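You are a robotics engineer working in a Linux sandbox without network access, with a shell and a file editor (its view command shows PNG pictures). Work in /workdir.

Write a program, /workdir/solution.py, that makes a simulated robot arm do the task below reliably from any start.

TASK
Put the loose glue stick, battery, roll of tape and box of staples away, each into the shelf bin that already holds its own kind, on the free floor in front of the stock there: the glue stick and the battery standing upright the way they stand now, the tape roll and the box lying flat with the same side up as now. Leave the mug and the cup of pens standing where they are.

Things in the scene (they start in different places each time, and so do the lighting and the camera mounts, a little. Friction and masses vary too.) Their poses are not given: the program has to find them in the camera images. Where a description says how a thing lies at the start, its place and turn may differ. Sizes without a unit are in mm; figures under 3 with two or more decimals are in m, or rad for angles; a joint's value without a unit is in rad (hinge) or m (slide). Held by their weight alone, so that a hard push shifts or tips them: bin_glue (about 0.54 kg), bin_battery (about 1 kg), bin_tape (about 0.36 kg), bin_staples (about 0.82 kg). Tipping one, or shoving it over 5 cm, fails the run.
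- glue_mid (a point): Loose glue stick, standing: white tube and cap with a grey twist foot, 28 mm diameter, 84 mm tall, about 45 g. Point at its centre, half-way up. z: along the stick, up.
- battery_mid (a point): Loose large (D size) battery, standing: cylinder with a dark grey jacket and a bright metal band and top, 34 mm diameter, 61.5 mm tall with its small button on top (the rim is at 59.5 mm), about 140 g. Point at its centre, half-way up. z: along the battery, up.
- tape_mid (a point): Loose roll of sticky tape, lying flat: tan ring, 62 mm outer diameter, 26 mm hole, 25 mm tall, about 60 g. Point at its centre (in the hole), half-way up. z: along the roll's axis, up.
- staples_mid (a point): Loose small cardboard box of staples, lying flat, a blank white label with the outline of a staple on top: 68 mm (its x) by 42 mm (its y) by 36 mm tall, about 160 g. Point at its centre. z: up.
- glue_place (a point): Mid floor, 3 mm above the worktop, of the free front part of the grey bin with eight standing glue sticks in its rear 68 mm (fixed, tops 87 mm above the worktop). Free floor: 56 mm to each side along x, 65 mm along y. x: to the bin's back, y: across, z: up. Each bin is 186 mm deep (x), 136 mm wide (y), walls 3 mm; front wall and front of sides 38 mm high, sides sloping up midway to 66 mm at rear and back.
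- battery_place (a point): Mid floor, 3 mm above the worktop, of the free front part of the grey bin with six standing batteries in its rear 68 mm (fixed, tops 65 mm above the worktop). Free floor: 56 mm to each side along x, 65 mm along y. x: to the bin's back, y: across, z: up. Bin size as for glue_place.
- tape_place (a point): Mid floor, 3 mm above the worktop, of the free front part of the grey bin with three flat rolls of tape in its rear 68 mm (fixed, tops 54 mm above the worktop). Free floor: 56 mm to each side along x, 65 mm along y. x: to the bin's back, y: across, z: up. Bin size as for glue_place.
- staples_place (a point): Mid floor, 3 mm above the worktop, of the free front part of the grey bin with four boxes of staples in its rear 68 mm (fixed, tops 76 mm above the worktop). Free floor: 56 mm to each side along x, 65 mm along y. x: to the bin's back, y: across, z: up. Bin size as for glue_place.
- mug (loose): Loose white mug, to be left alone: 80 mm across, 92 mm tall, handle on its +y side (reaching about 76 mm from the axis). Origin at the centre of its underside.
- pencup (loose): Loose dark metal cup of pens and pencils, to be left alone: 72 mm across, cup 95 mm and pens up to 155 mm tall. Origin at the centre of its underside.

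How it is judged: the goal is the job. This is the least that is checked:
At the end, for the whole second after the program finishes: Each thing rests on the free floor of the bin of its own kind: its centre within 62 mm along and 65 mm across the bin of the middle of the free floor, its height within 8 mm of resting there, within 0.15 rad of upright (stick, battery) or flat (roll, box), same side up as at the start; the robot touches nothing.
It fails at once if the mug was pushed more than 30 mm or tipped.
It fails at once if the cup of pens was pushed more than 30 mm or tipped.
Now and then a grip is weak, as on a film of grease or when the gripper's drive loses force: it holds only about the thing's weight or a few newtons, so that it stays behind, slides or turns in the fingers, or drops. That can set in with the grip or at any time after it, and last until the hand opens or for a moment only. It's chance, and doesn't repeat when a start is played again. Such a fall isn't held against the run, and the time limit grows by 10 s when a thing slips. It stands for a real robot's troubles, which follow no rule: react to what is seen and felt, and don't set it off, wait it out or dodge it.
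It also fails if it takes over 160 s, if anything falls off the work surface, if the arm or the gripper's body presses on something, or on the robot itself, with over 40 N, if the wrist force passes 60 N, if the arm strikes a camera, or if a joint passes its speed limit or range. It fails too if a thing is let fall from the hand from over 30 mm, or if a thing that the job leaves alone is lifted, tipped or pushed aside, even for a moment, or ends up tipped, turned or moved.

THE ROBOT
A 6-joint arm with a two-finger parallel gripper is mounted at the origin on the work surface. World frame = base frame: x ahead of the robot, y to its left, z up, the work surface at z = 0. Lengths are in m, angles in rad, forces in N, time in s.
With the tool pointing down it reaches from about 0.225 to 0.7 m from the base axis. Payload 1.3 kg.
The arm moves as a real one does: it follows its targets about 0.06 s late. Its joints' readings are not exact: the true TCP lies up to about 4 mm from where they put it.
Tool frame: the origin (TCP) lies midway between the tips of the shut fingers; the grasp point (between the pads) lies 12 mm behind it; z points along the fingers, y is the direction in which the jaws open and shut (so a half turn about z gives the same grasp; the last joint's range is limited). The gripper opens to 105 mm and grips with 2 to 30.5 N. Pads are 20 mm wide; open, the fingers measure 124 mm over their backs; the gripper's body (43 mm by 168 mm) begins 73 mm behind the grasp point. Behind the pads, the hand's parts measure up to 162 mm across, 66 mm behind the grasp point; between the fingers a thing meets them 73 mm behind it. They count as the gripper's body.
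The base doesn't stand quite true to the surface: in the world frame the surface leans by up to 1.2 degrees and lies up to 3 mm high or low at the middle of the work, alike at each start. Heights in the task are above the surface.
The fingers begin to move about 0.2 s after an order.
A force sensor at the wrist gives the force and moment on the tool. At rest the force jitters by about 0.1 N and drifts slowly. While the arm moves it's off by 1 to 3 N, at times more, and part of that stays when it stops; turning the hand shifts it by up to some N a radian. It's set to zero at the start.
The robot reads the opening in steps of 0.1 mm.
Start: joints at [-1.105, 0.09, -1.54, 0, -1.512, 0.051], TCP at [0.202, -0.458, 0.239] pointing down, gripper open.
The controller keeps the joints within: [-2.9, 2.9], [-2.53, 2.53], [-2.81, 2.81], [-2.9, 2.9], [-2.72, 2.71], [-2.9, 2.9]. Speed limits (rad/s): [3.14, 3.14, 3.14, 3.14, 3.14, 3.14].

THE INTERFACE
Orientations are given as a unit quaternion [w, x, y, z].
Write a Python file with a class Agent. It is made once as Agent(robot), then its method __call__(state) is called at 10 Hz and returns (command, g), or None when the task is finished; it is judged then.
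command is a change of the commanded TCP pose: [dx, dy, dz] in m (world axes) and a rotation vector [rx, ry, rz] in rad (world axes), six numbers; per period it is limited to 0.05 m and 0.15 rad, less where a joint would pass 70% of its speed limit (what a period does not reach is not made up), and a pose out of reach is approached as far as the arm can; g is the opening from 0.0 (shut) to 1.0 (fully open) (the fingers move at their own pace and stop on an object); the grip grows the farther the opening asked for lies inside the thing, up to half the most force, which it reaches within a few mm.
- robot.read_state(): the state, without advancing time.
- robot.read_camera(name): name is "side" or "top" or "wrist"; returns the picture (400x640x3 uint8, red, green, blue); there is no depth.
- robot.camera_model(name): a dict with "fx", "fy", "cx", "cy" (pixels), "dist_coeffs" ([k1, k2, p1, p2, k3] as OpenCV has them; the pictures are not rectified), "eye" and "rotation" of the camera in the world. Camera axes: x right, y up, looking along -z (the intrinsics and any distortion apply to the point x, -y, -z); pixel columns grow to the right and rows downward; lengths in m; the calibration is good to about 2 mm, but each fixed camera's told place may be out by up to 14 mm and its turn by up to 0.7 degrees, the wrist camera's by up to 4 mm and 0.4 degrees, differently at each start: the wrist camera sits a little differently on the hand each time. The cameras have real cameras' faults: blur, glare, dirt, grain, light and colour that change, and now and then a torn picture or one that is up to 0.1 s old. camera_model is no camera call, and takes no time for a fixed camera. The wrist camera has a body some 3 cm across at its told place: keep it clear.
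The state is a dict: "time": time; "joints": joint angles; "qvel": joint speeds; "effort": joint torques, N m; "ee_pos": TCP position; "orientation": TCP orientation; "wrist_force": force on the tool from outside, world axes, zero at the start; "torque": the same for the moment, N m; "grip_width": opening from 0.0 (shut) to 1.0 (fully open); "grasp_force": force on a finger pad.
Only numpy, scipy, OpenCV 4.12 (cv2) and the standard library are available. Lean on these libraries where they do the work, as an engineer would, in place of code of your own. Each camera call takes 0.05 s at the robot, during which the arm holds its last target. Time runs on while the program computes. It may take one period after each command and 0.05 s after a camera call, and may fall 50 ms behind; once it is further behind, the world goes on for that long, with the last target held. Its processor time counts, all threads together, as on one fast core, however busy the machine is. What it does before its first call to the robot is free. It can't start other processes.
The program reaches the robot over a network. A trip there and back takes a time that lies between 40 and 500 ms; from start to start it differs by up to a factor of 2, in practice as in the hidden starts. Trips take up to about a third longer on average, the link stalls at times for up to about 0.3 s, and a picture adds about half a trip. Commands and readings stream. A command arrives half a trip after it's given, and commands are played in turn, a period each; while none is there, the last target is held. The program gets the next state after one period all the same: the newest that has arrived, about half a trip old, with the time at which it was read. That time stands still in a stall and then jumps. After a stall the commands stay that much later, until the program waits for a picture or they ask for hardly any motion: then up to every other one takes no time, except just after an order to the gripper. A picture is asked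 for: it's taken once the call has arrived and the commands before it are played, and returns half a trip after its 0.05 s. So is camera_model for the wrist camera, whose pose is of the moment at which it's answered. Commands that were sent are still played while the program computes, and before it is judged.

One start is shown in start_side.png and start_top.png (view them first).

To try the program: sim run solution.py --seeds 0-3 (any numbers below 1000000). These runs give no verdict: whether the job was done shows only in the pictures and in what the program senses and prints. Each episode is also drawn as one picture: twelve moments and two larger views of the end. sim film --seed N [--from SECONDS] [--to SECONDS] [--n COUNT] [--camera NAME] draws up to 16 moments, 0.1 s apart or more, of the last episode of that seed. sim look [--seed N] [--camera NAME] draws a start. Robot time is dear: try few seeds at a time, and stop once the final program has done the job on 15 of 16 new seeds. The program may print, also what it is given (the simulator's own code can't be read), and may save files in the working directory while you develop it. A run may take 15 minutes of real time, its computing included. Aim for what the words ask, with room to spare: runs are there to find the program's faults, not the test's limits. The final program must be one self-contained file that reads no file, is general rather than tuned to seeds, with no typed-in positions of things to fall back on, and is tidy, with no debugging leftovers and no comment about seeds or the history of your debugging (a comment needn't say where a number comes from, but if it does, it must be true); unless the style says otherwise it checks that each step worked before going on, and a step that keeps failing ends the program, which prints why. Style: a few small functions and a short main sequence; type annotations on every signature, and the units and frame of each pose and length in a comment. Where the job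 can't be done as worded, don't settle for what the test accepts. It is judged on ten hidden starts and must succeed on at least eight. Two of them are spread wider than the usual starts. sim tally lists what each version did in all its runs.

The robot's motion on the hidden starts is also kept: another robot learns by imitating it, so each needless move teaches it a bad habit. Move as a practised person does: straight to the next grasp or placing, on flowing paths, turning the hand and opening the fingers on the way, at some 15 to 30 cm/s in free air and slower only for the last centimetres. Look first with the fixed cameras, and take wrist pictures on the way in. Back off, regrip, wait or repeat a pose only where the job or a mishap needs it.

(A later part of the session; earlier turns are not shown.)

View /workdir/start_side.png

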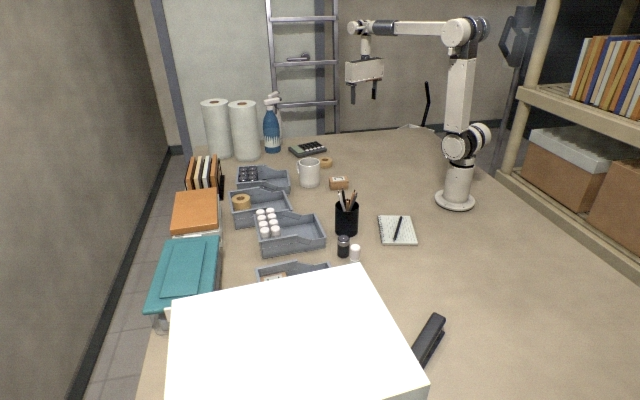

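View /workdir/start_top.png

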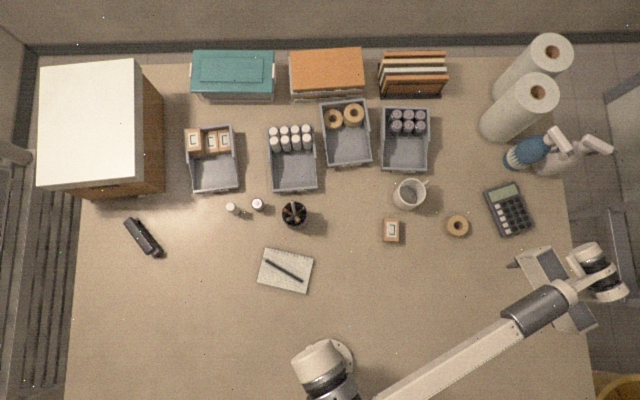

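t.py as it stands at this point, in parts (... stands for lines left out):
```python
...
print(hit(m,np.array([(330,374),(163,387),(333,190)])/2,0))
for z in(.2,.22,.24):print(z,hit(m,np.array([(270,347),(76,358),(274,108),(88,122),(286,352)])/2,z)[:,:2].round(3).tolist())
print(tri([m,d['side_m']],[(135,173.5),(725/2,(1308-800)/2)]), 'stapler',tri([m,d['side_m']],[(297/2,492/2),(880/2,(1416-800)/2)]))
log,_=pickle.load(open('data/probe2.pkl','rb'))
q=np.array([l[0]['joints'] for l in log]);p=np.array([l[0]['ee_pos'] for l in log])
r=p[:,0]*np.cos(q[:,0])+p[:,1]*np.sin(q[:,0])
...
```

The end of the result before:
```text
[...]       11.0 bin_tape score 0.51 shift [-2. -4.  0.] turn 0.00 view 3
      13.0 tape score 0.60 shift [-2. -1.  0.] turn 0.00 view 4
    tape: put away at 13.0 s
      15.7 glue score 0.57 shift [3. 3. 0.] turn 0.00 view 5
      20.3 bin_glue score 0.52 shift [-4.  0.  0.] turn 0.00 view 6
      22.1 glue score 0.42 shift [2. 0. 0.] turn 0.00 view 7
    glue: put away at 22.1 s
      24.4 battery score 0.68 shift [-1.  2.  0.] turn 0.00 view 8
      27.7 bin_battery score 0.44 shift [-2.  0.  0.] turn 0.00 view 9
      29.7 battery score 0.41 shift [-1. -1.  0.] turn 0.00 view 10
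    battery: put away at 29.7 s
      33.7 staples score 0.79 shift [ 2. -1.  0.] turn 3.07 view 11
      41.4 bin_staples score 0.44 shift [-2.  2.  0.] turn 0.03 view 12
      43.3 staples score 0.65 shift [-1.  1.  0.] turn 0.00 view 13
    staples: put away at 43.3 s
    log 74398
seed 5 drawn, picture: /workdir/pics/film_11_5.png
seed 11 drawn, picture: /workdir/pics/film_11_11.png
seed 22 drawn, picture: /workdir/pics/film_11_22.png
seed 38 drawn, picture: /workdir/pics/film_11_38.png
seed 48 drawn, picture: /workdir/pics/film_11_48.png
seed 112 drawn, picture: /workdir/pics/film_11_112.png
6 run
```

```bash
cd /workdir; python3 show.py 79599 34 39.5 | awk 'NR%3==0'; cp /tmp/a.png /tmp/b.png; python3 show.py 28145 16 21.5 | awk 'NR%3==0'
```

View /tmp/a.png

View /tmp/b.png

```text
34.25 [495. 419.  31.] [494. 418.  31.] [-0.3 -0.1 -0.1] w 38.8/16.0 F 0.0 cpu 0.00
34.57 [495. 419.  31.] [494. 418.  49.] [-0.5 -0.1  0. ] w 27.6/16.0 F 15.3 cpu 0.00
34.87 [492. 416.  48.] [494. 418.  97.] [-0.1  0.1 -1. ] w 27.6/16.0 F 15.2 cpu 0.00
35.17 [494. 418. 103.] [496. 407. 139.] [ 0.1 -0.6 -0.3] w 27.6/16.0 F 15.2 cpu 0.00
35.47 [499. 403. 144.] [507. 338. 139.] [-0.1  1.1 -0.7] w 27.6/16.0 F 15.2 cpu 0.00
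35.77 [510. 329. 141.] [520. 257. 131.] [-0.  -0.2 -1. ] w 27.6/16.0 F 15.2 cpu 0.00
36.06 [523. 251. 133.] [533. 177. 122.] [-0.  -0.4  0.1] w 27.6/16.0 F 15.2 cpu 0.00
36.37 [537. 168. 125.] [544. 109. 110.] [-0.6 -0.6  0.1] w 27.6/16.0 F 15.2 cpu 0.00
36.67 [547. 106. 113.] [546.  99. 106.] [-0.2 -0.1 -1.3] w 27.6/16.0 F 15.2 cpu 0.00
37.48 [546.  99. 106.] [546. 102.  91.] [-0.2  0.1 -0.4] w 27.6/16.0 F 15.2 cpu 0.00
37.77 [546. 102.  86.] [546. 103.  50.] [-0.2  0.3 -0.4] w 27.6/16.0 F 15.3 cpu 0.00
38.07 [545. 103.  47.] [546. 103.  36.] [-0.2  0.5 -1. ] w 27.6/16.0 F 15.3 cpu 0.00
38.36 [546. 103.  37.] [546. 103.  36.] [-0.9 -0.4  2.3] w 27.6/42.6 F 15.3 cpu 0.00
38.67 [546. 103.  36.] [546. 103.  36.] [-0.4 -0.1 -0.1] w 38.3/42.6 F 0.0 cpu 0.00
16.28 [ 437. -236.   36.] [ 436. -236.   36.] [ 0.2 -0.4  0. ] w 48.0/16.0 F 0.0 cpu 0.00
16.57 [ 437. -236.   36.] [ 436. -236.   36.] [ 0.2 -0.4 -0.1] w 30.5/16.0 F 0.0 cpu 0.00
16.88 [ 437. -236.   36.] [ 436. -235.   53.] [ 0.2 -0.3  0.4] w 27.6/16.0 F 15.2 cpu 0.00
17.18 [ 432. -234.   45.] [ 446. -218.   89.] [ 0.6 -0.3 -1.5] w 27.6/16.0 F 15.2 cpu 0.00
17.48 [ 444. -221.   88.] [ 480. -155.  102.] [-0.6 -1.8 -0.1] w 27.6/16.0 F 15.2 cpu 0.00
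17.76 [ 475. -166.  104.] [516. -86. 112.] [ 0.1  0.  -1.9] w 27.6/16.0 F 15.2 cpu 0.00
18.09 [516. -89. 117.] [552. -20. 112.] [ 1.1  0.1 -0.4] w 27.6/16.0 F 15.2 cpu 0.00
18.38 [551. -24. 118.] [565.   4. 106.] [0.1 0.1 0.2] w 27.6/16.0 F 15.2 cpu 0.00
19.09 [565.   4. 107.] [566.   6. 102.] [-0.1 -0.5 -0.4] w 27.6/16.0 F 15.2 cpu 0.00
19.36 [566.   4. 105.] [567.  10.  64.] [ 0.2 -0.1 -0.3] w 27.6/16.0 F 15.2 cpu 0.00
19.70 [568.  10.  70.] [567.  10.  38.] [ 0.   0.5 -0.8] w 27.6/16.0 F 15.2 cpu 0.00
19.99 [567.  10.  40.] [567.  10.  36.] [ 0.1 -0.7 -0.4] w 27.6/42.6 F 15.2 cpu 0.00
20.29 [567.  10.  37.] [567.  10.  36.] [-0.1 -0.3 -0.4] w 27.6/42.6 F 15.2 cpu 0.00
```

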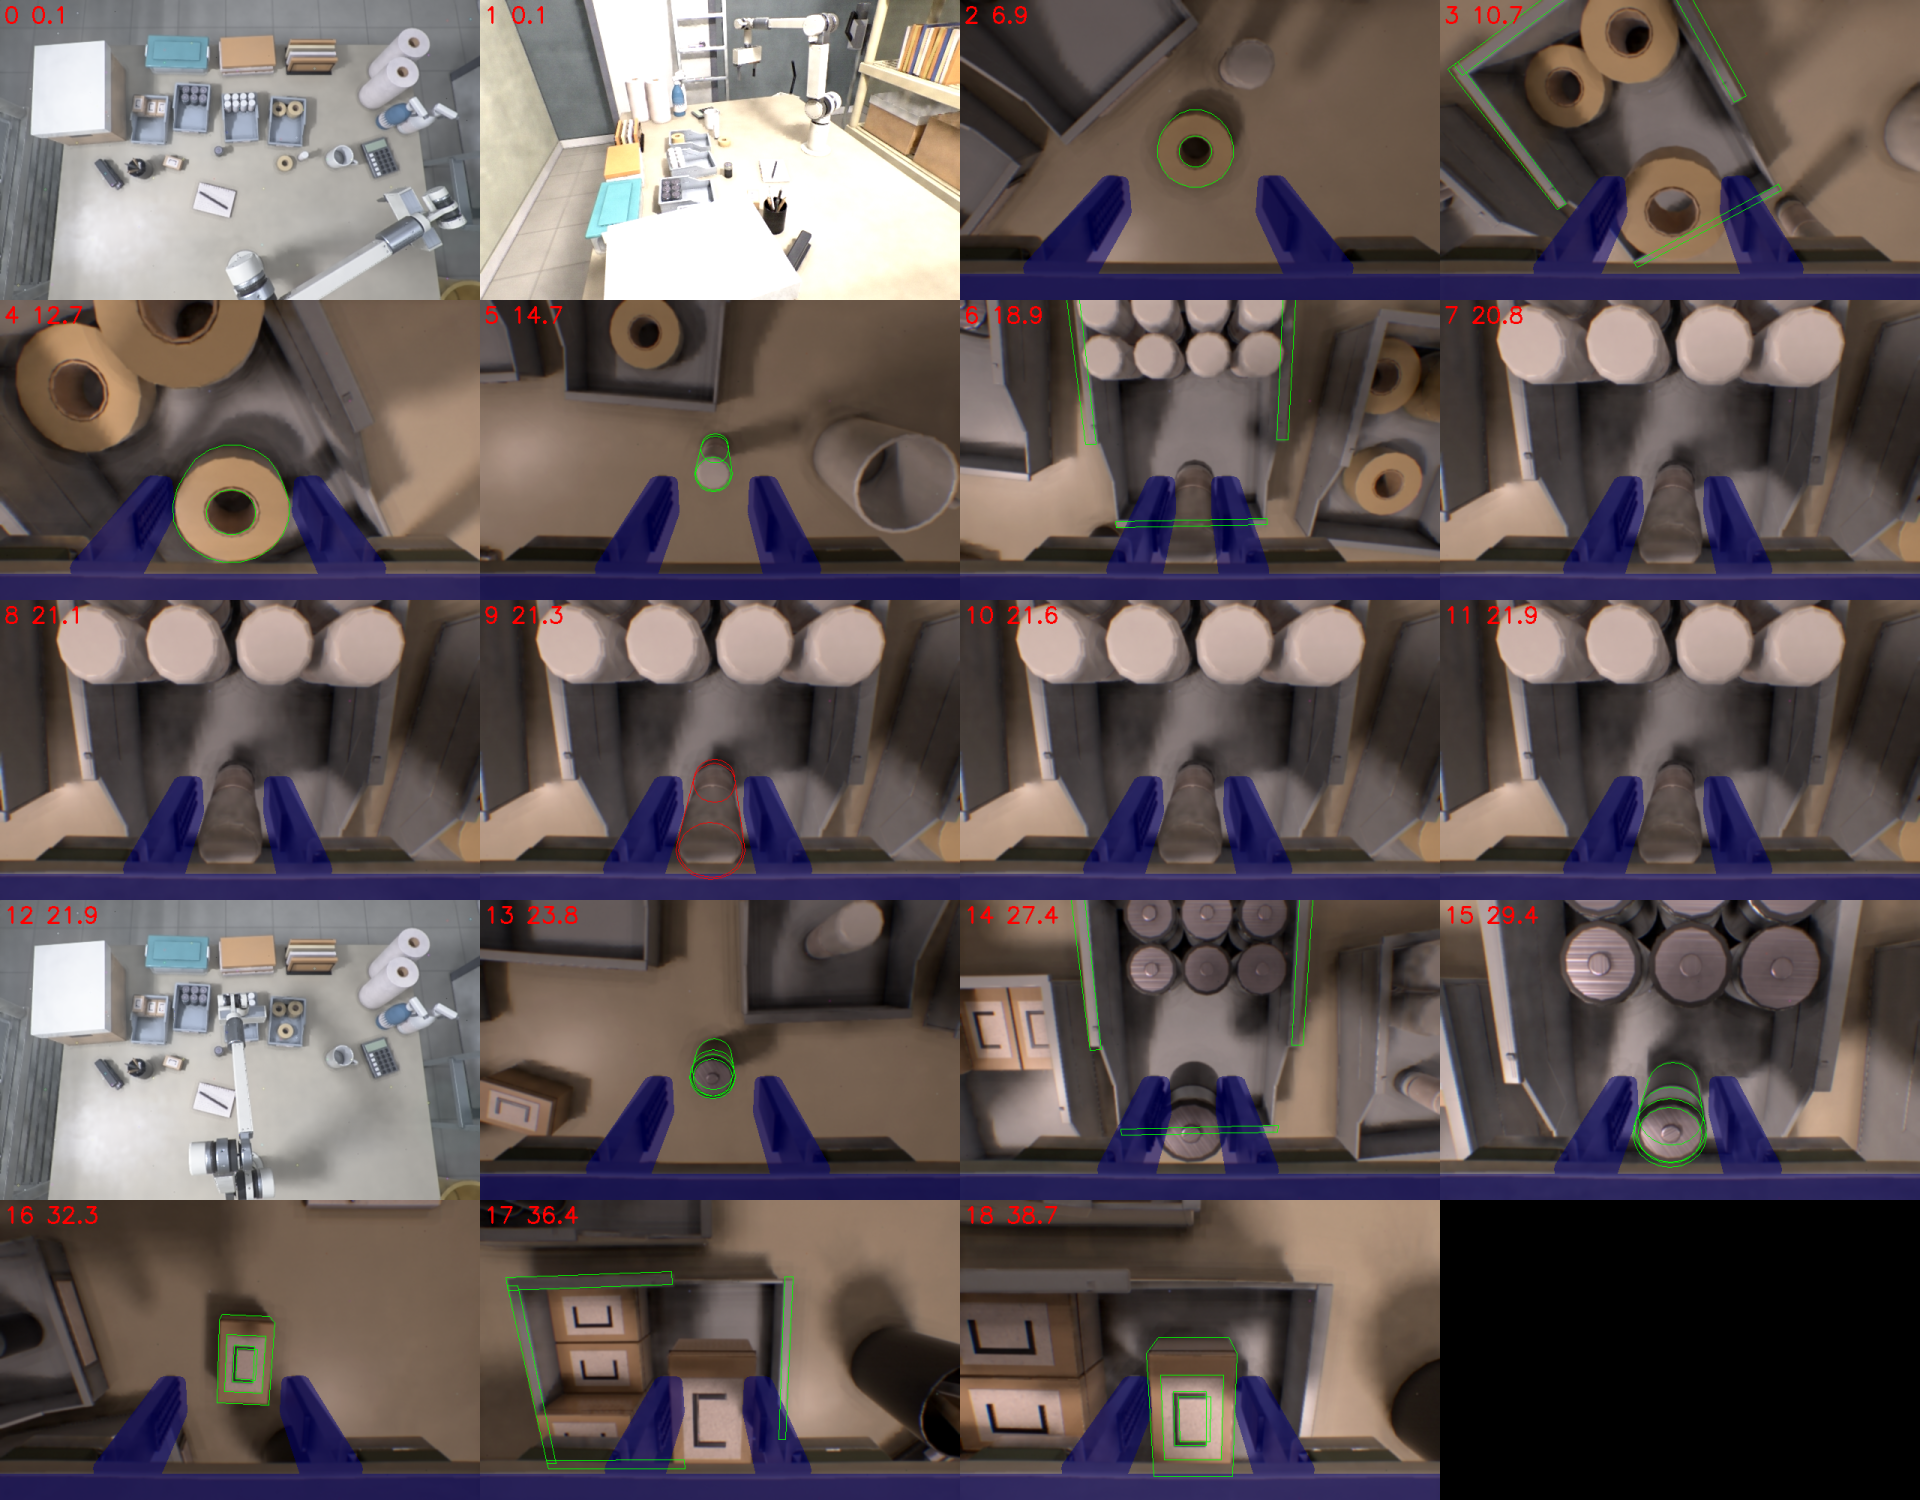

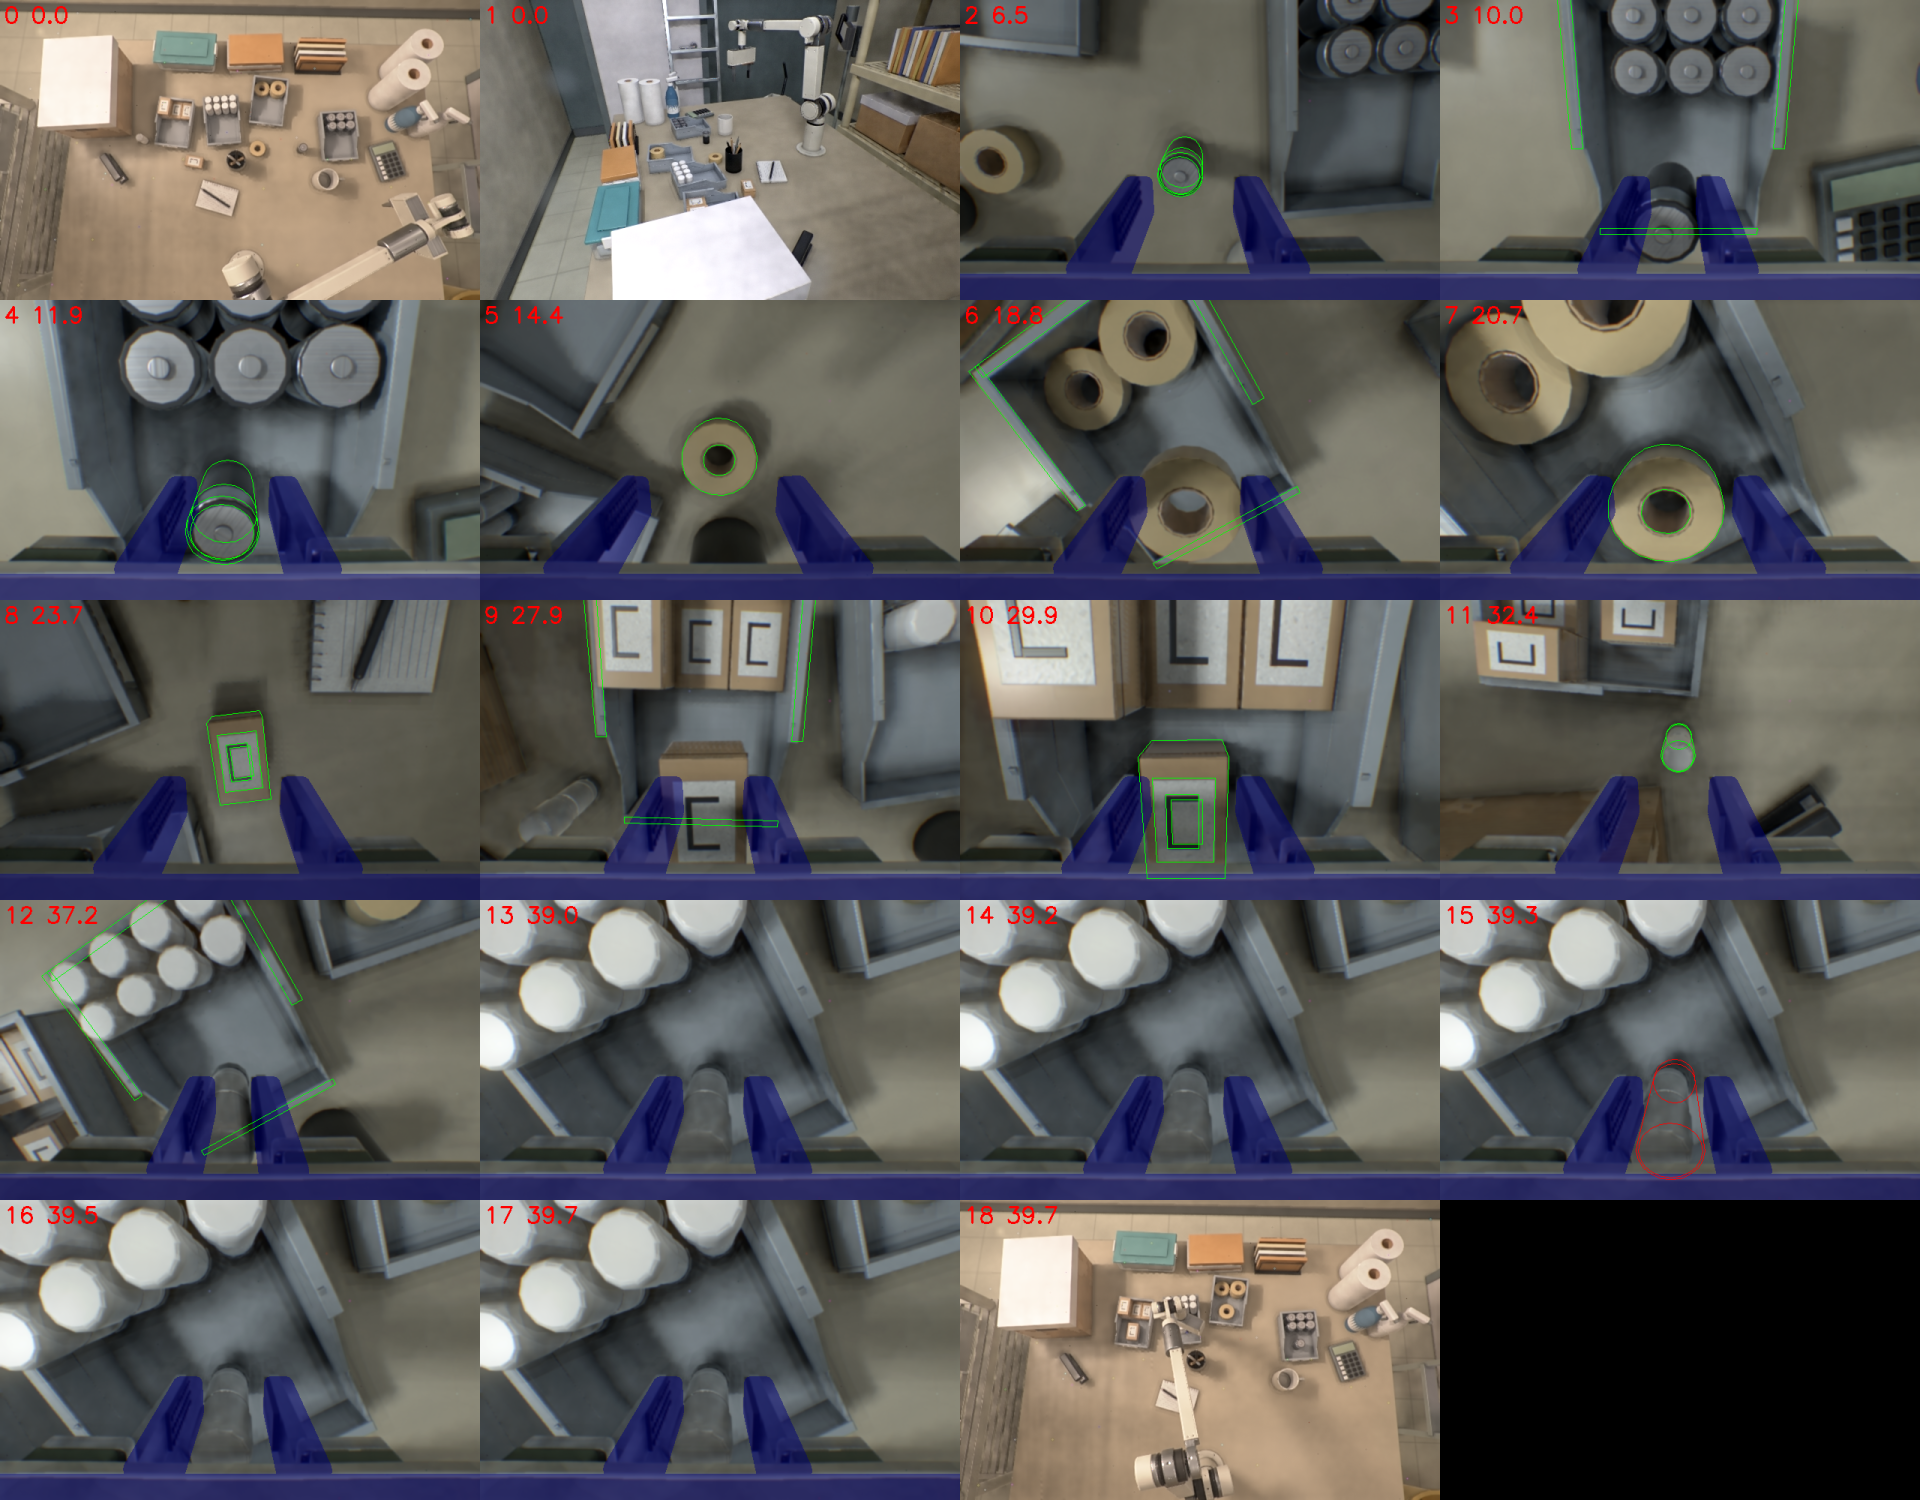

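```bash
cd /workdir; python3 - <<'E'
from ed import *
rep("from itertools import product","from itertools import pairwise, permutations, product")
between("SEEN = ","UP = ",'''GLIMPSED, SEEN, SURE = 0.15, 0.3, 0.42  # match scores: enough where it must be, should be, might be
HAND_ROW = 345  # the gripper's body fills the wrist picture from about this pixel row down
ATTEMPTS = 5
''')
rep('"glue": (0.028, 0.044)','"glue": (0.028, 0.052)')
rep("MAX_STRETCH = 0.785  # from shoulder to wrist, m","UPPER_ARM, FOREARM = 0.328, 0.471  # m")
rep('''    "pens": [disc(0.042, 0, 0.157, BLACK)],
''','''    "fingers": [block((-0.0085, 0.0085), (side * STROKE / 2, side * 0.062), 0, 0.03, DARK) for side in (-1, 1)],
''')
rep("STOCK = {",'''KEEP_OUT = {  # space to stay out of besides the shape itself; m, own frame
    "pencup": [disc(0.042, 0, 0.157, BLACK)],
    "carton": [block((-0.173, 0.173), (-0.133, 0.133), 0, 0.235, BLACK)],
}
STOCK = {''')
rep('''    def corners(self)''','''    def centre(self) -> Array:
        """The point half-way up its own z axis; m, world."""
        return self.pos + self.rot.apply(UP) * max(part.high for part in SHAPES[self.name]) / 2

    def upright(self) -> bool:
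        return self.rot.apply(UP)[2] > 0.9

    def corners(self)''')
rep("centre = np.r_[first.pos[:2], ","centre = np.r_[first.centre()[:2], ")
rep('''            if p.high == high < eye_height:
                cv2.fillConvexPoly(canvas, section(p, high), p.colour)
''','''            if p.high == high < eye_height:
                cv2.fillConvexPoly(canvas, section(p, high), p.colour)
            elif p.low == low > eye_height:
                cv2.fillConvexPoly(canvas, section(p, low), p.colour)
''')
rep("zip(levels, levels[1:])","pairwise(levels)")
between("def turned","def in_bin",'''def turned(thing: Thing, yaws: Iterable[float]) -> list[Thing]:
    """The thing turned about its centre by each yaw."""
    centre = thing.centre()
    return [replace(thing, pos=centre + rot.apply(thing.pos - centre), rot=rot * thing.rot) for rot in map(turn, yaws)]


def resting(name: str, xy: Sequence[float], rot: Rotation = LEVEL, above: float = 0.0) -> Thing:
    """The shape with its centre over xy (m, world) and its lowest corner above (m) the worktop."""
    thing = Thing(name, np.zeros(3), rot)
    return replace(thing, pos=on_worktop(xy) - (*thing.centre()[:2], thing.corners()[:, 2].min() - above))


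def scan(view: View, name: str, tiles: Iterable[Sequence[float]], reach: float, yaws: Sequence[float],
         rot: Rotation = LEVEL) -> list[Thing]:
    """Fits of a shape within reach (m) of each tile's middle (x, y in m, world), best first."""
    fits = [fit for xy in tiles for fit in match(view, turned(resting(name, xy, rot), yaws), reach, 2)]
    return sorted(fits, key=lambda fit: -fit.score)


''')
rep("ALL_ROUND = ","""LEVEL = Rotation.identity()
ACROSS = np.linspace(-0.42, 0.42, 6)  # middles of the search tiles across the workspace; m, world y
ALL_ROUND = """)
rep('"bin", [0.58], np.linspace(-0.32, 0.32, 9), 0.13)','"bin", product([0.58], ACROSS), 0.13, np.linspace(-0.32, 0.32, 9))')
rep("(0.35, 0.53), yaws[name], 0.095)","product((0.35, 0.53), ACROSS), 0.095, yaws[name])")
between("    found = {}\n","    return {name: fit for",'''    found = {name: scan(replace(top, cell=cell), name, ((x, -0.6), (x, 0.6)), 0.14, yaws)[0]
             for name, x, cell, yaws in searches}  # x (world) and cell in m
''')
rep("found.items() if fit.score > SEEN","found.items() if fit.score > GLIMPSED")
between("def in_bin","def assign",'''def in_bin(thing: Thing, shelf_bin: Thing, front: float = -0.059, back: float = 0.127, side: float = 0.068) -> bool:
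    """Whether the thing's centre lies over the bin, or over the given part of it (m, bin frame)."""
    x, y, _ = shelf_bin.rot.inv().apply(thing.centre() - shelf_bin.pos)
    return front < x < back and abs(y) < side


''')
rep("in_bin(fit.pos, b, 0.012)","in_bin(fit, b, front=-0.071, side=0.08)")
rep('''if thing.name in ("staples", "mug"):''','''if thing.name in ("staples", "mug") or not thing.upright():''')
rep('''        things = [t for t in scene.values() if t.name != without] + [replace(scene["pencup"], name="pens")]
        solids = [t.solid(p) for t in things for p in SHAPES[t.name] if p.high > FLOOR]
''','''        solids = [thing.solid(part) for name, thing in scene.items() if name != without
                  for part in SHAPES[name] + KEEP_OUT.get(name, []) if part.high > FLOOR]
''')
rep('''        return Pose(self.pos + height * UP, self.rot)
''','''        return Pose(self.pos + height * UP, self.rot)

    def holding(self, load: Thing) -> Thing:
        """The world pose of a load that is posed in the tool frame."""
        return replace(load, pos=self.pos + self.rot.apply(load.pos), rot=self.rot * load.rot)
''')
between("def awkwardness","def plan_release",'''def reachable(pose: Pose) -> bool:
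    """Whether the arm takes the pose with the elbow and wrist bent and its joints well within range."""
    x, y, z = wrist = pose.pos + pose.rot.apply(WRIST) - SHOULDER
    stretch = np.linalg.norm(wrist)
    if not 0.25 < stretch < UPPER_ARM + FOREARM - 0.014:
        return False
    slope = np.arcsin(z / stretch) - np.arccos((FOREARM**2 + stretch**2 - UPPER_ARM**2) / (2 * FOREARM * stretch))
    forearm = neutral(wrist) * lean(-slope - np.pi / 2)
    roll, bend, twist = (forearm.inv() * pose.rot).as_euler("ZYZ")
    return abs(roll) < 1.5 and 0.4 < bend < 2.5 and abs(twist) < 2.72


def awkwardness(pose: Pose, start: Rotation, room: float) -> float:
    """Cost of a pose with the given room (m) around the hand; BARRED or more if it cannot be taken."""
    return (0.06 / (room + 0.002) + 0.5 * (pose.rot * start.inv()).magnitude()
            + BARRED * (room == 0) + 2 * BARRED * (not reachable(pose)))


def grasp_options(thing: Thing) -> list[tuple[float, float, float]]:
    """The hand's yaw, its lean (rad) and an extra cost, for each way to take the thing."""
    x_axis, y_axis, z_axis = thing.rot.as_matrix().T
    if abs(z_axis[2]) < 0.5:  # toppled: a hand leaning towards its top can stand it up, a straight one only move it
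        yaw = np.arctan2(z_axis[1], z_axis[0])
        return [(yaw, 0.8, 0), (yaw, 0.65, 1), (yaw, 0, 8), (yaw + np.pi, 0, 8)]
    yaws = np.arctan2(x_axis[1], x_axis[0]) + ALL_ROUND[::6] if thing.name == "staples" else ALL_ROUND
    leans = (0, -0.25, 0.25, -0.5, 0.5) if thing.upright() else (-0.8, 0.8)
    return [(yaw, angle, 8 * abs(angle)) for angle, yaw in product(leans, yaws)]


def plan_grasp(thing: Thing, obstacles: Obstacles, start: Rotation) -> tuple[float, Pose, float]:
    """The best grasp: its cost, the tool's pose and the thing's width (m) between the pads."""
    corners = thing.corners()
    grasp_point = thing.pos + thing.rot.apply(UP) * GRASP_HEIGHT[thing.name]
    best = (np.inf, Pose(grasp_point, start), 0.0)
    for yaw, angle, extra in grasp_options(thing):
        if extra + 2 > best[0]:  # no pose costs less than 2
            continue
        rot = pointing_down(yaw) * lean(angle)
        width = np.ptp(corners @ rot.apply((0, 1, 0)))
        pose = Pose(grasp_point + rot.apply((0, 0, 0.012)), rot)
        pose = pose.raised(max(0, corners[:, 2].min() + 0.006 + 0.006 * abs(angle) - pose.pos[2]))
        cost = (awkwardness(pose, start, obstacles.room(pose, hand_points(width + GRASP_SLACK)))
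                + extra + 0.7 * turn(yaw).magnitude() + 2 * (width > 0.065))
        if cost < best[0]:
            best = (cost, pose, width)
    return best


''')
rep("    x, y, z = wrist = pose","    wrist = pose");rep("np.arcsin(z / stretch)","np.arcsin(wrist[2] / stretch)");rep("x_axis, y_axis, z_axis","x_axis, _, z_axis")
between("GRIPS = {","SHOULDER",'''GRASP_HEIGHT = {"glue": 0.052, "battery": 0.034, "tape": 0.019, "staples": 0.021}  # grasp point; m, own frame
''')
rep("ATTEMPTS = 5\n","ATTEMPTS = 5  # per thing\nBARRED = 100.0  # cost of a pose that cannot be taken\n")
rep("def plan_route",'''def plan_lay_aside(load: Thing, width: float, top: View, obstacles: Obstacles, start: Pose) -> Pose:
    """A tool pose that lays the load (tool frame, width in m) on bare worktop, ready to be stood up."""
    x, _, z = load.rot.apply(UP)
    tilt, hand = lean(-np.arctan(z / x)), hand_points(width + RELEASE_SLACK, load)
    options = []
    for xy in product(np.linspace(0.32, 0.5, 4), np.linspace(-0.35, 0.35, 11)):  # m, world
        busy = np.mean(edges(top.plan(on_worktop(xy), 30)[0]) ** 2)
        for rot in (pointing_down(yaw) * tilt for yaw in ALL_ROUND[::3]):
            laid = resting(load.name, xy, rot * load.rot)
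            pose = Pose(laid.pos - rot.apply(load.pos), rot)
            cost = awkwardness(pose, start.rot, obstacles.room(pose, hand)) + 400 * busy
            options.append((cost + 5 * np.linalg.norm(pose.pos - start.pos), pose, laid))
    shortlist = sorted(options, key=lambda option: option[0])[:80]
    return min(shortlist, key=lambda option: option[0] + plan_grasp(option[2], obstacles, option[1].rot)[0])[1]


def plan_route''')
between("def next_kind","# ------",'''def next_kind(todo: list[str], scene: Scene, start: Pose) -> str:
    """The thing to take next: one that is free to grasp and begins a short round."""
    grasp_cost = {kind: plan_grasp(scene[kind], Obstacles(scene, kind), start.rot)[0] for kind in todo}

    def cost(order: tuple[str, ...]) -> float:
        starts = [start.pos] + [scene[f"bin_{kind}"].pos for kind in order]
        return grasp_cost[order[0]] + 8 * sum(np.linalg.norm(scene[kind].pos - pos) for kind, pos in zip(order, starts))
    return min(permutations(todo), key=cost)[0]


''')
rep("        self.target = self.measured()\n","        self.home = self.target = self.measured()\n        self.load: Thing | None = None  # what the fingers hold, posed in the tool frame\n")
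between("    def wrist_view","    def command",'''    def wrist_view(self) -> View:
        """A wrist picture taken at rest, with the hand and its load masked out."""
        for _ in range(4):
            image = self.robot.read_camera("wrist")
            self.state = self.robot.read_state()
            tool = self.measured()
            if np.linalg.norm(tool.pos - self.target.pos) < 0.003 and tool.rot.approx_equal(self.target.rot, 0.02):
                break
        else:
            self.target = tool  # the controller did not get all the way
        view = View(cv2.GaussianBlur(despeckle(image), (0, 0), 0.8), self.lens,
                    tool.pos + tool.rot.apply(self.mount.pos), tool.rot * self.mount.rot,
                    0.001, np.ones(image.shape[:2], np.uint8))
        view.clear[HAND_ROW:] = 0
        for finger in hand_boxes(self.width())[:2]:
            view = view.hiding(tool.pos + tool.rot.apply(list(product(*finger.T))))
        return view.hiding(tool.holding(self.load).corners()) if self.load else view

    def calibrate(self) -> None:
        """Correct the wrist camera's place on the hand by where it sees the open fingers."""
        view, tool = self.wrist_view(), self.measured()
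        fingers = tool.holding(Thing("fingers", np.zeros(3), pointing_down(0)))
        fit = match(replace(view, cell=0.0005, clear=np.ones_like(view.clear)), [fingers], 0.006)[0]
        if fit.score > GLIMPSED:
            self.mount = Pose(self.mount.pos - tool.rot.inv().apply(fit.pos - fingers.pos), self.mount.rot)

''')
between("    def glide","class Agent",'''    def glide(self, legs: Sequence[tuple[Pose, float]]) -> Steps:
        """Flow through waypoints, each leg at its speed (m/s), with corners and ends smoothed."""
        poses = [self.target] + [pose for pose, _ in legs]
        durations = [max(np.linalg.norm(b.pos - a.pos) / speed, (b.rot * a.rot.inv()).magnitude() / TURN_SPEED, 1e-4)
                     for a, (b, speed) in zip(poses, legs)]
        times = np.cumsum([0] + durations)
        ticks = np.linspace(0, times[-1], int(times[-1] / PERIOD) + 2)
        path = np.c_[make_interp_spline(times, [p.pos for p in poses], k=1)(ticks), ticks]
        path = convolve1d(np.pad(path, ((2, 2), (0, 0)), "edge"), np.array([1, 3, 4, 3, 1]) / 12, 0, mode="nearest")
        rotation_at = Slerp(times, Rotation.concatenate([p.rot for p in poses]))
        for row in path[1:]:
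            yield self.command(Pose(row[:3], rotation_at(min(row[3], times[-1]))))
            self.check_grip()

    def travel(self, goal: Pose, obstacles: Obstacles, opening: float) -> Steps:
        """Arch over the obstacles to the goal, or as low above it as is clear, taking the opening (m) on the way."""
        hand = np.vstack([hand_points(self.width(), self.load), hand_points(opening)])
        route = plan_route(self.target, goal, obstacles, hand)
        for command in self.glide([(route[0], NEAR_SPEED)] + [(pose, FREE_SPEED) for pose in route[1:]]):
            if self.target.pos[2] > route[0].pos[2] - 0.02:
                self.opening = opening
            yield command
        self.opening = opening
        yield self.command(self.target)

    def descend(self, goal: Pose, straight: float, early: float) -> Steps:
        """Come down on the goal, vertically for the last straight (m); a touch up to early (m) above it will do."""
        straight = max(0.01, min(straight, self.target.pos[2] - goal.pos[2] - 0.005))
        legs = [(goal.raised(straight), 0.7 * NEAR_SPEED), (goal.raised(0.01), NEAR_SPEED), (goal, LAST_SPEED)]
        force = self.state["wrist_force"]
        for command in self.glide(legs):
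            yield command
            if np.linalg.norm(self.state["wrist_force"] - force) > BUMP:
                yield self.command(self.target.raised(np.clip(self.measured().pos[2] - self.target.pos[2], 0, 0.045)))
                if self.target.pos[2] > goal.pos[2] + early:
                    raise Mishap("the hand met something on the way down")
                return

    def check_grip(self) -> None:
        """Raise a Mishap if the fingers have closed on where the load was."""
        if self.load and self.state["grasp_force"] < TOUCH and self.width() < self.opening + SQUEEZE - 0.004:
            self.load = None
            raise Mishap("it slipped out of the fingers")

    def set_jaws(self, opening: float) -> Steps:
        """Order an opening (m) and wait until the fingers are there or have closed on something."""
        closing, self.opening = opening < self.opening, opening
        touches = 0
        for _ in range(20):
            yield self.command(self.target)
            touches += self.state["grasp_force"] > TOUCH
            if abs(self.width() - opening) < 0.003 or closing and (self.state["grasp_force"] > FIRM or touches > 4):
                return


# ---------------------------------------------------------------- the job

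def sight(arm: Arm, thing: Thing, reach: float, score: float) -> tuple[View, Thing]:
    """Find the thing in a wrist picture, within reach (m) of where it is thought to be."""
    for _ in range(2):
        view = arm.wrist_view()
        fit = refine(view, thing, reach)
        if fit.score > score:
            return view, replace(fit, close_up=True)
    raise Mishap(f"the wrist camera does not see {thing.name} where it should be")


def survey(arm: Arm) -> Scene:
    """Find everything with the fixed cameras."""
    for _ in range(3):
        top, side = arm.fixed_view("top", 3, 0.002), arm.fixed_view("side", 1, 0.003)
        bins = find_bins(top)
        scene = bins | find_loose(top, side, bins) | find_clutter(top)
        if len(bins) == len(KINDS) and all(thing.score > GLIMPSED for thing in scene.values()):
            return scene
    raise Mishap("the fixed cameras do not show every bin and thing")


def approach(arm: Arm, scene: Scene, kind: str) -> Steps:
    """Bring the open hand over the thing and place the thing exactly with the wrist camera."""
    thing = scene[kind]
    _, grasp, width = plan_grasp(thing, Obstacles(scene, kind), arm.target.rot)
    height = max(thing.corners()[:, 2].max() + 0.04 - grasp.pos[2], 0.08)  # m above the grasp
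    yield from arm.travel(grasp.raised(height), Obstacles(scene), width + GRASP_SLACK)
    if not thing.upright():  # it has just been looked at from straight above
        return
    view, fit = sight(arm, thing, 0.05, GLIMPSED)
    twin = {"glue": "battery", "battery": "glue"}.get(kind)  # glare can make them look alike from afar
    if twin and not scene[twin].close_up and (other := refine(view, replace(fit, name=twin), 0.015)).score > fit.score:
        scene[kind], scene[twin] = replace(scene[twin], name=kind), replace(thing, name=twin)
        update(scene, view, other)
        yield from approach(arm, scene, kind)
    else:
        update(scene, *((view, fit) if fit.score > SEEN else sight(arm, thing, 0.05, SEEN)))


def pick(arm: Arm, scene: Scene, kind: str) -> Steps:
    """Come down on the thing and grip it; a grip that feels weak is taken afresh."""
    yield from approach(arm, scene, kind)
    thing, obstacles = scene[kind], Obstacles(scene, kind)
    cost, grasp, width = plan_grasp(thing, obstacles, arm.target.rot)
    if cost >= BARRED:
        raise Mishap("there is no room to grasp it")
    arm.opening = width + GRASP_SLACK
    straight = max(thing.corners()[:, 2].max() + 0.025 - grasp.pos[2], obstacles.lift(grasp, hand_points(arm.opening)))
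    if not grasp.rot.approx_equal(arm.target.rot, 0.6):
        yield from arm.travel(grasp.raised(straight), Obstacles(scene), arm.opening)
    yield from arm.descend(grasp, straight, 0.006)
    for _ in range(2):
        yield from arm.set_jaws(width - SQUEEZE)
        if abs(arm.width() - width) < 0.005 and arm.state["grasp_force"] > FIRM:
            to_tool = arm.target.rot.inv()
            arm.load = replace(scene.pop(kind), pos=to_tool.apply(thing.pos - arm.target.pos), rot=to_tool * thing.rot)
            return
        yield from arm.set_jaws(width + GRASP_SLACK)
    raise Mishap("the fingers did not close firmly on it")


def set_down(arm: Arm, scene: Scene, release: Pose) -> Steps:
    """Lower the load, let go, and see that it stays as it was put."""
    load, width = arm.load, arm.width()
    yield from arm.descend(release.raised(-0.0005), 0.06, 0.028)
    arm.load = None
    yield from arm.set_jaws(width + RELEASE_SLACK)
    score = SURE if load.name == "staples" else GLIMPSED  # the box's label must show
    scene[load.name] = sight(arm, release.holding(load), 0.012, score)[1]


def place(arm: Arm, scene: Scene) -> Steps:
    """Carry the load to its bin or, if this grip cannot stand it up, to where a better one can be had."""
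    load, width, obstacles = arm.load, arm.width(), Obstacles(scene)
    shelf_bin = f"bin_{load.name}"
    if load.rot.apply(UP)[2] > -0.5:
        release = plan_lay_aside(load, width, arm.fixed_view("top", 1, 0.002), obstacles, arm.target)
        yield from arm.travel(release.raised(0.06), obstacles, arm.opening)
    else:
        release = plan_release(load, width, scene[shelf_bin], obstacles, arm.target.rot)
        yield from arm.travel(release.raised(0.07), obstacles, arm.opening)
        update(scene, *sight(arm, scene[shelf_bin], 0.04, 0.8 * SEEN))
        arm.check_grip()
        release = plan_release(load, width, scene[shelf_bin], Obstacles(scene), arm.target.rot)
    yield from set_down(arm, scene, release)


def strays(view: View, scene: Scene, kind: str, tiles: list[Sequence[float]], reach: float) -> list[Thing]:
    """Fits of a lost thing, however it may lie, apart from stock and known things; tiles and reach as for scan."""
    ways = [(LEVEL, ALL_ROUND if kind == "staples" else [0])]
    if kind != "tape":
        ways.append((Rotation.from_euler("x", np.pi / 2), ALL_ROUND))
    if kind == "staples":
        ways += [(Rotation.from_euler("y", np.pi / 2), ALL_ROUND), (pointing_down(0), ALL_ROUND[:12])]
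    fits = [fit for rot, yaws in ways for fit in scan(view, kind, tiles, reach, yaws, rot)[:60]
            if not any(in_bin(fit, scene[f"bin_{k}"], front=0.05, back=0.16, side=0.09) for k in KINDS)
            and all(np.linalg.norm((fit.centre() - other.centre())[:2]) > 0.03
                    for other in scene.values() if not other.name.startswith("bin"))]
    return sorted(fits, key=lambda fit: -fit.score)


def search_at(arm: Arm, scene: Scene, kind: str, spot: Array) -> Steps:
    """Look down on a spot (m, world); if the lost thing is seen to lie still near it, enter it in the scene."""
    scene.pop(kind, None)
    last = None
    for _ in range(5):
        if last is None or np.linalg.norm((spot - arm.target.pos)[:2]) > 0.06:
            pos = np.r_[spot[:2] * min(1, 0.7 / np.linalg.norm(spot[:2])), 0.13]
            x, y, _ = arm.target.rot.apply((1, 0, 0))
            straight = Pose(pos, pointing_down(np.arctan2(y, x)))
            standing = resting(kind, spot)  # it may well be standing there
            yield from arm.travel(straight if reachable(straight) else Pose(pos, neutral(pos)),
                                  Obstacles(scene | {kind: standing}), STROKE)
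        view = arm.wrist_view()
        tiles = [spot[:2] + step for step in product((0,) if last else (-0.09, 0, 0.09), repeat=2)]
        fits = []
        for fit in strays(replace(view, cell=0.002), scene, kind, tiles, 0.05)[:6]:
            floor = FLOOR * any(in_bin(fit, scene[f"bin_{k}"]) for k in KINDS)
            fits.append(refine(view, resting(kind, fit.centre(), fit.rot, floor), 0.01))
        fit = max(fits, key=lambda fit: fit.score, default=None)
        if fit is None or fit.score < SEEN:
            return
        if last and np.linalg.norm(fit.centre() - last.centre()) < 0.004:
            if fit.score > SURE:
                scene[kind] = replace(fit, close_up=True)
            return
        last, spot = fit, fit.centre()


def find_again(arm: Arm, scene: Scene, kind: str) -> Steps:
    """Look for a lost thing under the hand, then wherever the top camera suggests."""
    yield from search_at(arm, scene, kind, arm.measured().pos)
    if kind in scene:
        return
    yield from arm.travel(arm.home, Obstacles(scene), STROKE)
    hints = strays(arm.fixed_view("top", 3, 0.003), scene, kind, list(product((0.28, 0.45, 0.62), ACROSS)), 0.095)
    for _ in range(3):
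        if hints and kind not in scene:
            spot = hints[0].centre()
            yield from search_at(arm, scene, kind, spot)
            hints = [hint for hint in hints if np.linalg.norm(hint.centre() - spot) > 0.1]
    if kind not in scene:
        raise Mishap(f"{kind} is nowhere to be seen")


def put_away(arm: Arm, scene: Scene, kind: str) -> Steps:
    """Get one thing standing in its bin, trying again after a mishap."""
    reason = "it does not stand in its bin"
    for _ in range(ATTEMPTS):
        try:
            if not arm.load:
                yield from pick(arm, scene, kind)
            yield from place(arm, scene)
        except Mishap as mishap:
            reason = str(mishap)
            print(f"{kind}: {reason}")
            if not arm.load:
                yield from find_again(arm, scene, kind)
        if kind in scene and scene[kind].upright() and in_bin(scene[kind], scene[f"bin_{kind}"], back=0.056):
            print(f"{kind}: stands in its bin")
            return
    raise Mishap(f"{kind} failed {ATTEMPTS} times: {reason}")


def tidy_up(arm: Arm) -> Steps:
    """The main sequence."""
    try:
        arm.calibrate()
        scene = survey(arm)
        todo = list(KINDS)
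        while todo:
            kind = next_kind(todo, scene, arm.target)
            yield from put_away(arm, scene, kind)
            todo.remove(kind)
        yield from arm.travel(arm.target, Obstacles(scene), arm.opening)
    except Mishap as mishap:
        print(f"Stopped: {mishap}")


''')
save()
E
cat > t.py <<'E'
import pickle,glob,time
from solution import *
log,_=pickle.load(open('data/probe2.pkl','rb'))
for st,_,_ in log[::70]+log[-1:]:
    pose=Pose(st['ee_pos'],Rotation.from_quat(st['orientation'],scalar_first=True))
    wrist = pose.pos + pose.rot.apply(WRIST) - SHOULDER;stretch = np.linalg.norm(wrist)
    slope = np.arcsin(wrist[2] / stretch) - np.arccos((FOREARM**2 + stretch**2 - UPPER_ARM**2) / (2 * FOREARM * stretch))
    print(((neutral(wrist) * lean(-slope - np.pi / 2)).inv()*pose.rot).as_euler('ZYZ').round(2),st['joints'][3:].round(2))
print('lean cam z',(pointing_down(0)*lean(.8)).apply((1,0,0)))
for f in sorted(glob.glob('data/run*.pkl')):
    L=pickle.load(open(f,'rb'));print(f)
    for j,g,o in L['fits']:
        n,st,v=L['views'][j];v=View(**v);v.clear[HAND_ROW:]=0;t=Thing(**(o or g));tool=Pose(st['ee_pos'],Rotation.from_quat(st['orientation'],scalar_first=True))
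        if t.name.startswith('bin'):continue
        if tool.pos[2]>.07:
            w=st['grip_width']*.105;SHAPES['fingers']=[block((-0.0085, 0.0085), (s*w/2,s*(w/2+.0095)), 0, 0.03, DARK) for s in (-1, 1)]
            fi=tool.holding(Thing("fingers", np.zeros(3), pointing_down(0)));fit=match(replace(v, cell=0.0005, clear=np.ones_like(v.clear)), [fi], 0.006)[0]
            print('  hover',t.name,[round(refine(v,replace(t,name=k),.05).score,2) for k in KINDS],'fingers',round(fit.score,2),(tool.rot.inv().apply(fit.pos-fi.pos)*1e3).round(1)[:2])
        else:
            r=refine(v,Thing(**g),.012);print('      put',t.name,round(r.score,2),(tool.rot.inv().apply(r.pos-tool.pos)*1e3).round(1)[:2])
E
OPENBLAS_NUM_THREADS=1 python3 t.py
```

```text
[-3.14  1.51 -3.09] [ 0.   -1.51  0.05]
[-3.14  1.31  2.31] [ 0.   -1.32 -0.83]
[3.14 1.05 3.06] [-0.   -1.05 -0.09]
[ 3.14  1.47 -2.55] [-0.   -1.47  0.58]
[ 3.14  1.23 -2.24] [-0.   -1.23  0.91]
[-3.14  1.27  2.16] [ 0.   -1.27 -0.98]
lean cam z [ 6.96706709e-01 -8.78507841e-17 -7.17356091e-01]
data/run28145.pkl
  hover tape [0.21, 0.25, 0.73, 0.17] fingers 0.39 [ 3.2 -0.4]
      put tape 0.64 [-0.5 -0.8]
  hover glue [0.56, 0.39, 0.19, 0.24] fingers 0.38 [3.5 0. ]
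      put glue 0.22 [1.  0.1]
  hover battery [0.31, 0.6, 0.19, 0.15] fingers 0.39 [3.5 0. ]
      put battery 0.41 [-2.3 -0.8]
  hover staples [0.27, 0.18, 0.18, 0.69] fingers 0.29 [ 3.5 -0.4]
      put staples 0.63 [-0.9  0.2]
data/run48338.pkl
  hover tape [0.36, 0.24, 0.52, 0.16] fingers 0.32 [-0.9 -0.6]
      put tape 0.53 [-1.5 -0.2]
  hover staples [0.31, 0.32, 0.19, 0.78] fingers 0.31 [-0.9 -0.6]
      put staples 0.67 [-0.3 -1.1]
  hover battery [0.35, 0.56, 0.13, 0.2] fingers 0.36 [-1.  -0.5]
      put battery 0.53 [-1.3 -0.6]
  hover glue [0.47, 0.32, 0.17, 0.14] fingers 0.27 [-1.4 -0.4]
      put glue 0.3 [ 1.1 -1.9]
data/run74398.pkl
  hover tape [0.23, 0.28, 0.66, 0.18] fingers 0.35 [1.5 1. ]
      put tape 0.6 [-1.1  2. ]
  hover glue [0.62, 0.42, 0.15, 0.23] fingers 0.4 [1. 1.]
      put glue 0.41 [ 0.8 -0.1]
  hover battery [0.38, 0.69, 0.16, 0.21] fingers 0.39 [1. 1.]
      put battery 0.44 [-2.2  0.8]
  hover staples [0.3, 0.25, 0.18, 0.79] fingers 0.29 [1.3 0.9]
      put staples 0.64 [-1.1  1.4]
data/run76478.pkl
  hover battery [0.4, 0.64, 0.13, 0.16] fingers 0.36 [-0.1 -0.5]
      put battery 0.43 [-1.3  0.1]
  hover tape [0.29, 0.24, 0.69, 0.15] fingers 0.39 [-0.  -0.5]
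      put tape 0.65 [-0.1  0.1]
  hover glue [0.64, 0.42, 0.13, 0.19] fingers 0.38 [-0.5 -0.5]
      put glue 0.34 [-1.  -1.1]
  hover staples [0.24, 0.26, 0.18, 0.73] fingers 0.26 [-0.3 -1. ]
      put staples 0.63 [12.4 -0.9]
data/run79599.pkl
  hover battery [0.36, 0.64, 0.2, 0.22] fingers 0.35 [ 4. -3.]
      put battery 0.4 [-0.9 -4.3]
  hover tape [0.25, 0.27, 0.71, 0.16] fingers 0.21 [ 3.8 -3.6]
      put tape 0.57 [-0.4 -3.5]
  hover staples [0.29, 0.27, 0.19, 0.75] fingers 0.29 [ 4.3 -3.2]
      put staples 0.7 [-1.6 -3.8]
  hover glue [0.55, 0.4, 0.11, 0.16] fingers 0.24 [-6.  -4.5]
      put glue 0.15 [-0.9 -1.8]
data/run87528.pkl
  hover tape [0.23, 0.25, 0.7, 0.18] fingers 0.35 [-1.  0.]
      put tape 0.44 [-0.   0.2]
  hover staples [0.26, 0.21, 0.19, 0.75] fingers 0.37 [-1.1  0.2]
      put staples 0.63 [-0.3  0.1]
  hover battery [0.31, 0.63, 0.15, 0.17] fingers 0.37 [-1.5 -0. ]
      put battery 0.49 [-0.8  0.4]
  hover glue [0.52, 0.43, 0.14, 0.17] fingers 0.26 [-1.5  0. ]
      put glue 0.34 [-0.3  0.9]
data/run95945.pkl
  hover battery [0.37, 0.56, 0.14, 0.17] fingers 0.32 [-2.1 -0. ]
      put battery 0.46 [-1.7  0.1]
  hover glue [0.52, 0.45, 0.13, 0.14] fingers 0.37 [-2.1 -0. ]
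      put glue 0.45 [-0.1  0. ]
  hover tape [0.22, 0.25, 0.71, 0.18] fingers 0.34 [-1.5  0. ]
      put tape 0.6 [-1.   0.3]
  hover staples [0.27, 0.2, 0.19, 0.76] fingers 0.38 [-1.6  0. ]
      put staples 0.72 [-0.2  0. ]
data/run97412.pkl
  hover glue [0.56, 0.44, 0.11, 0.17] fingers 0.36 [-0.5 -3.5]
      put glue 0.38 [-1.1 -2.1]
  hover battery [0.4, 0.64, 0.13, 0.15] fingers 0.38 [-0.5 -3.5]
      put battery 0.45 [-1.6 -4.4]
  hover tape [0.24, 0.24, 0.68, 0.19] fingers 0.34 [-0.5 -3.5]
      put tape 0.64 [ 0.1 -3.6]
  hover staples [0.28, 0.2, 0.2, 0.81] fingers 0.38 [-0.5 -3.3]
      put staples 0.72 [ 0.9 -3.7]
```

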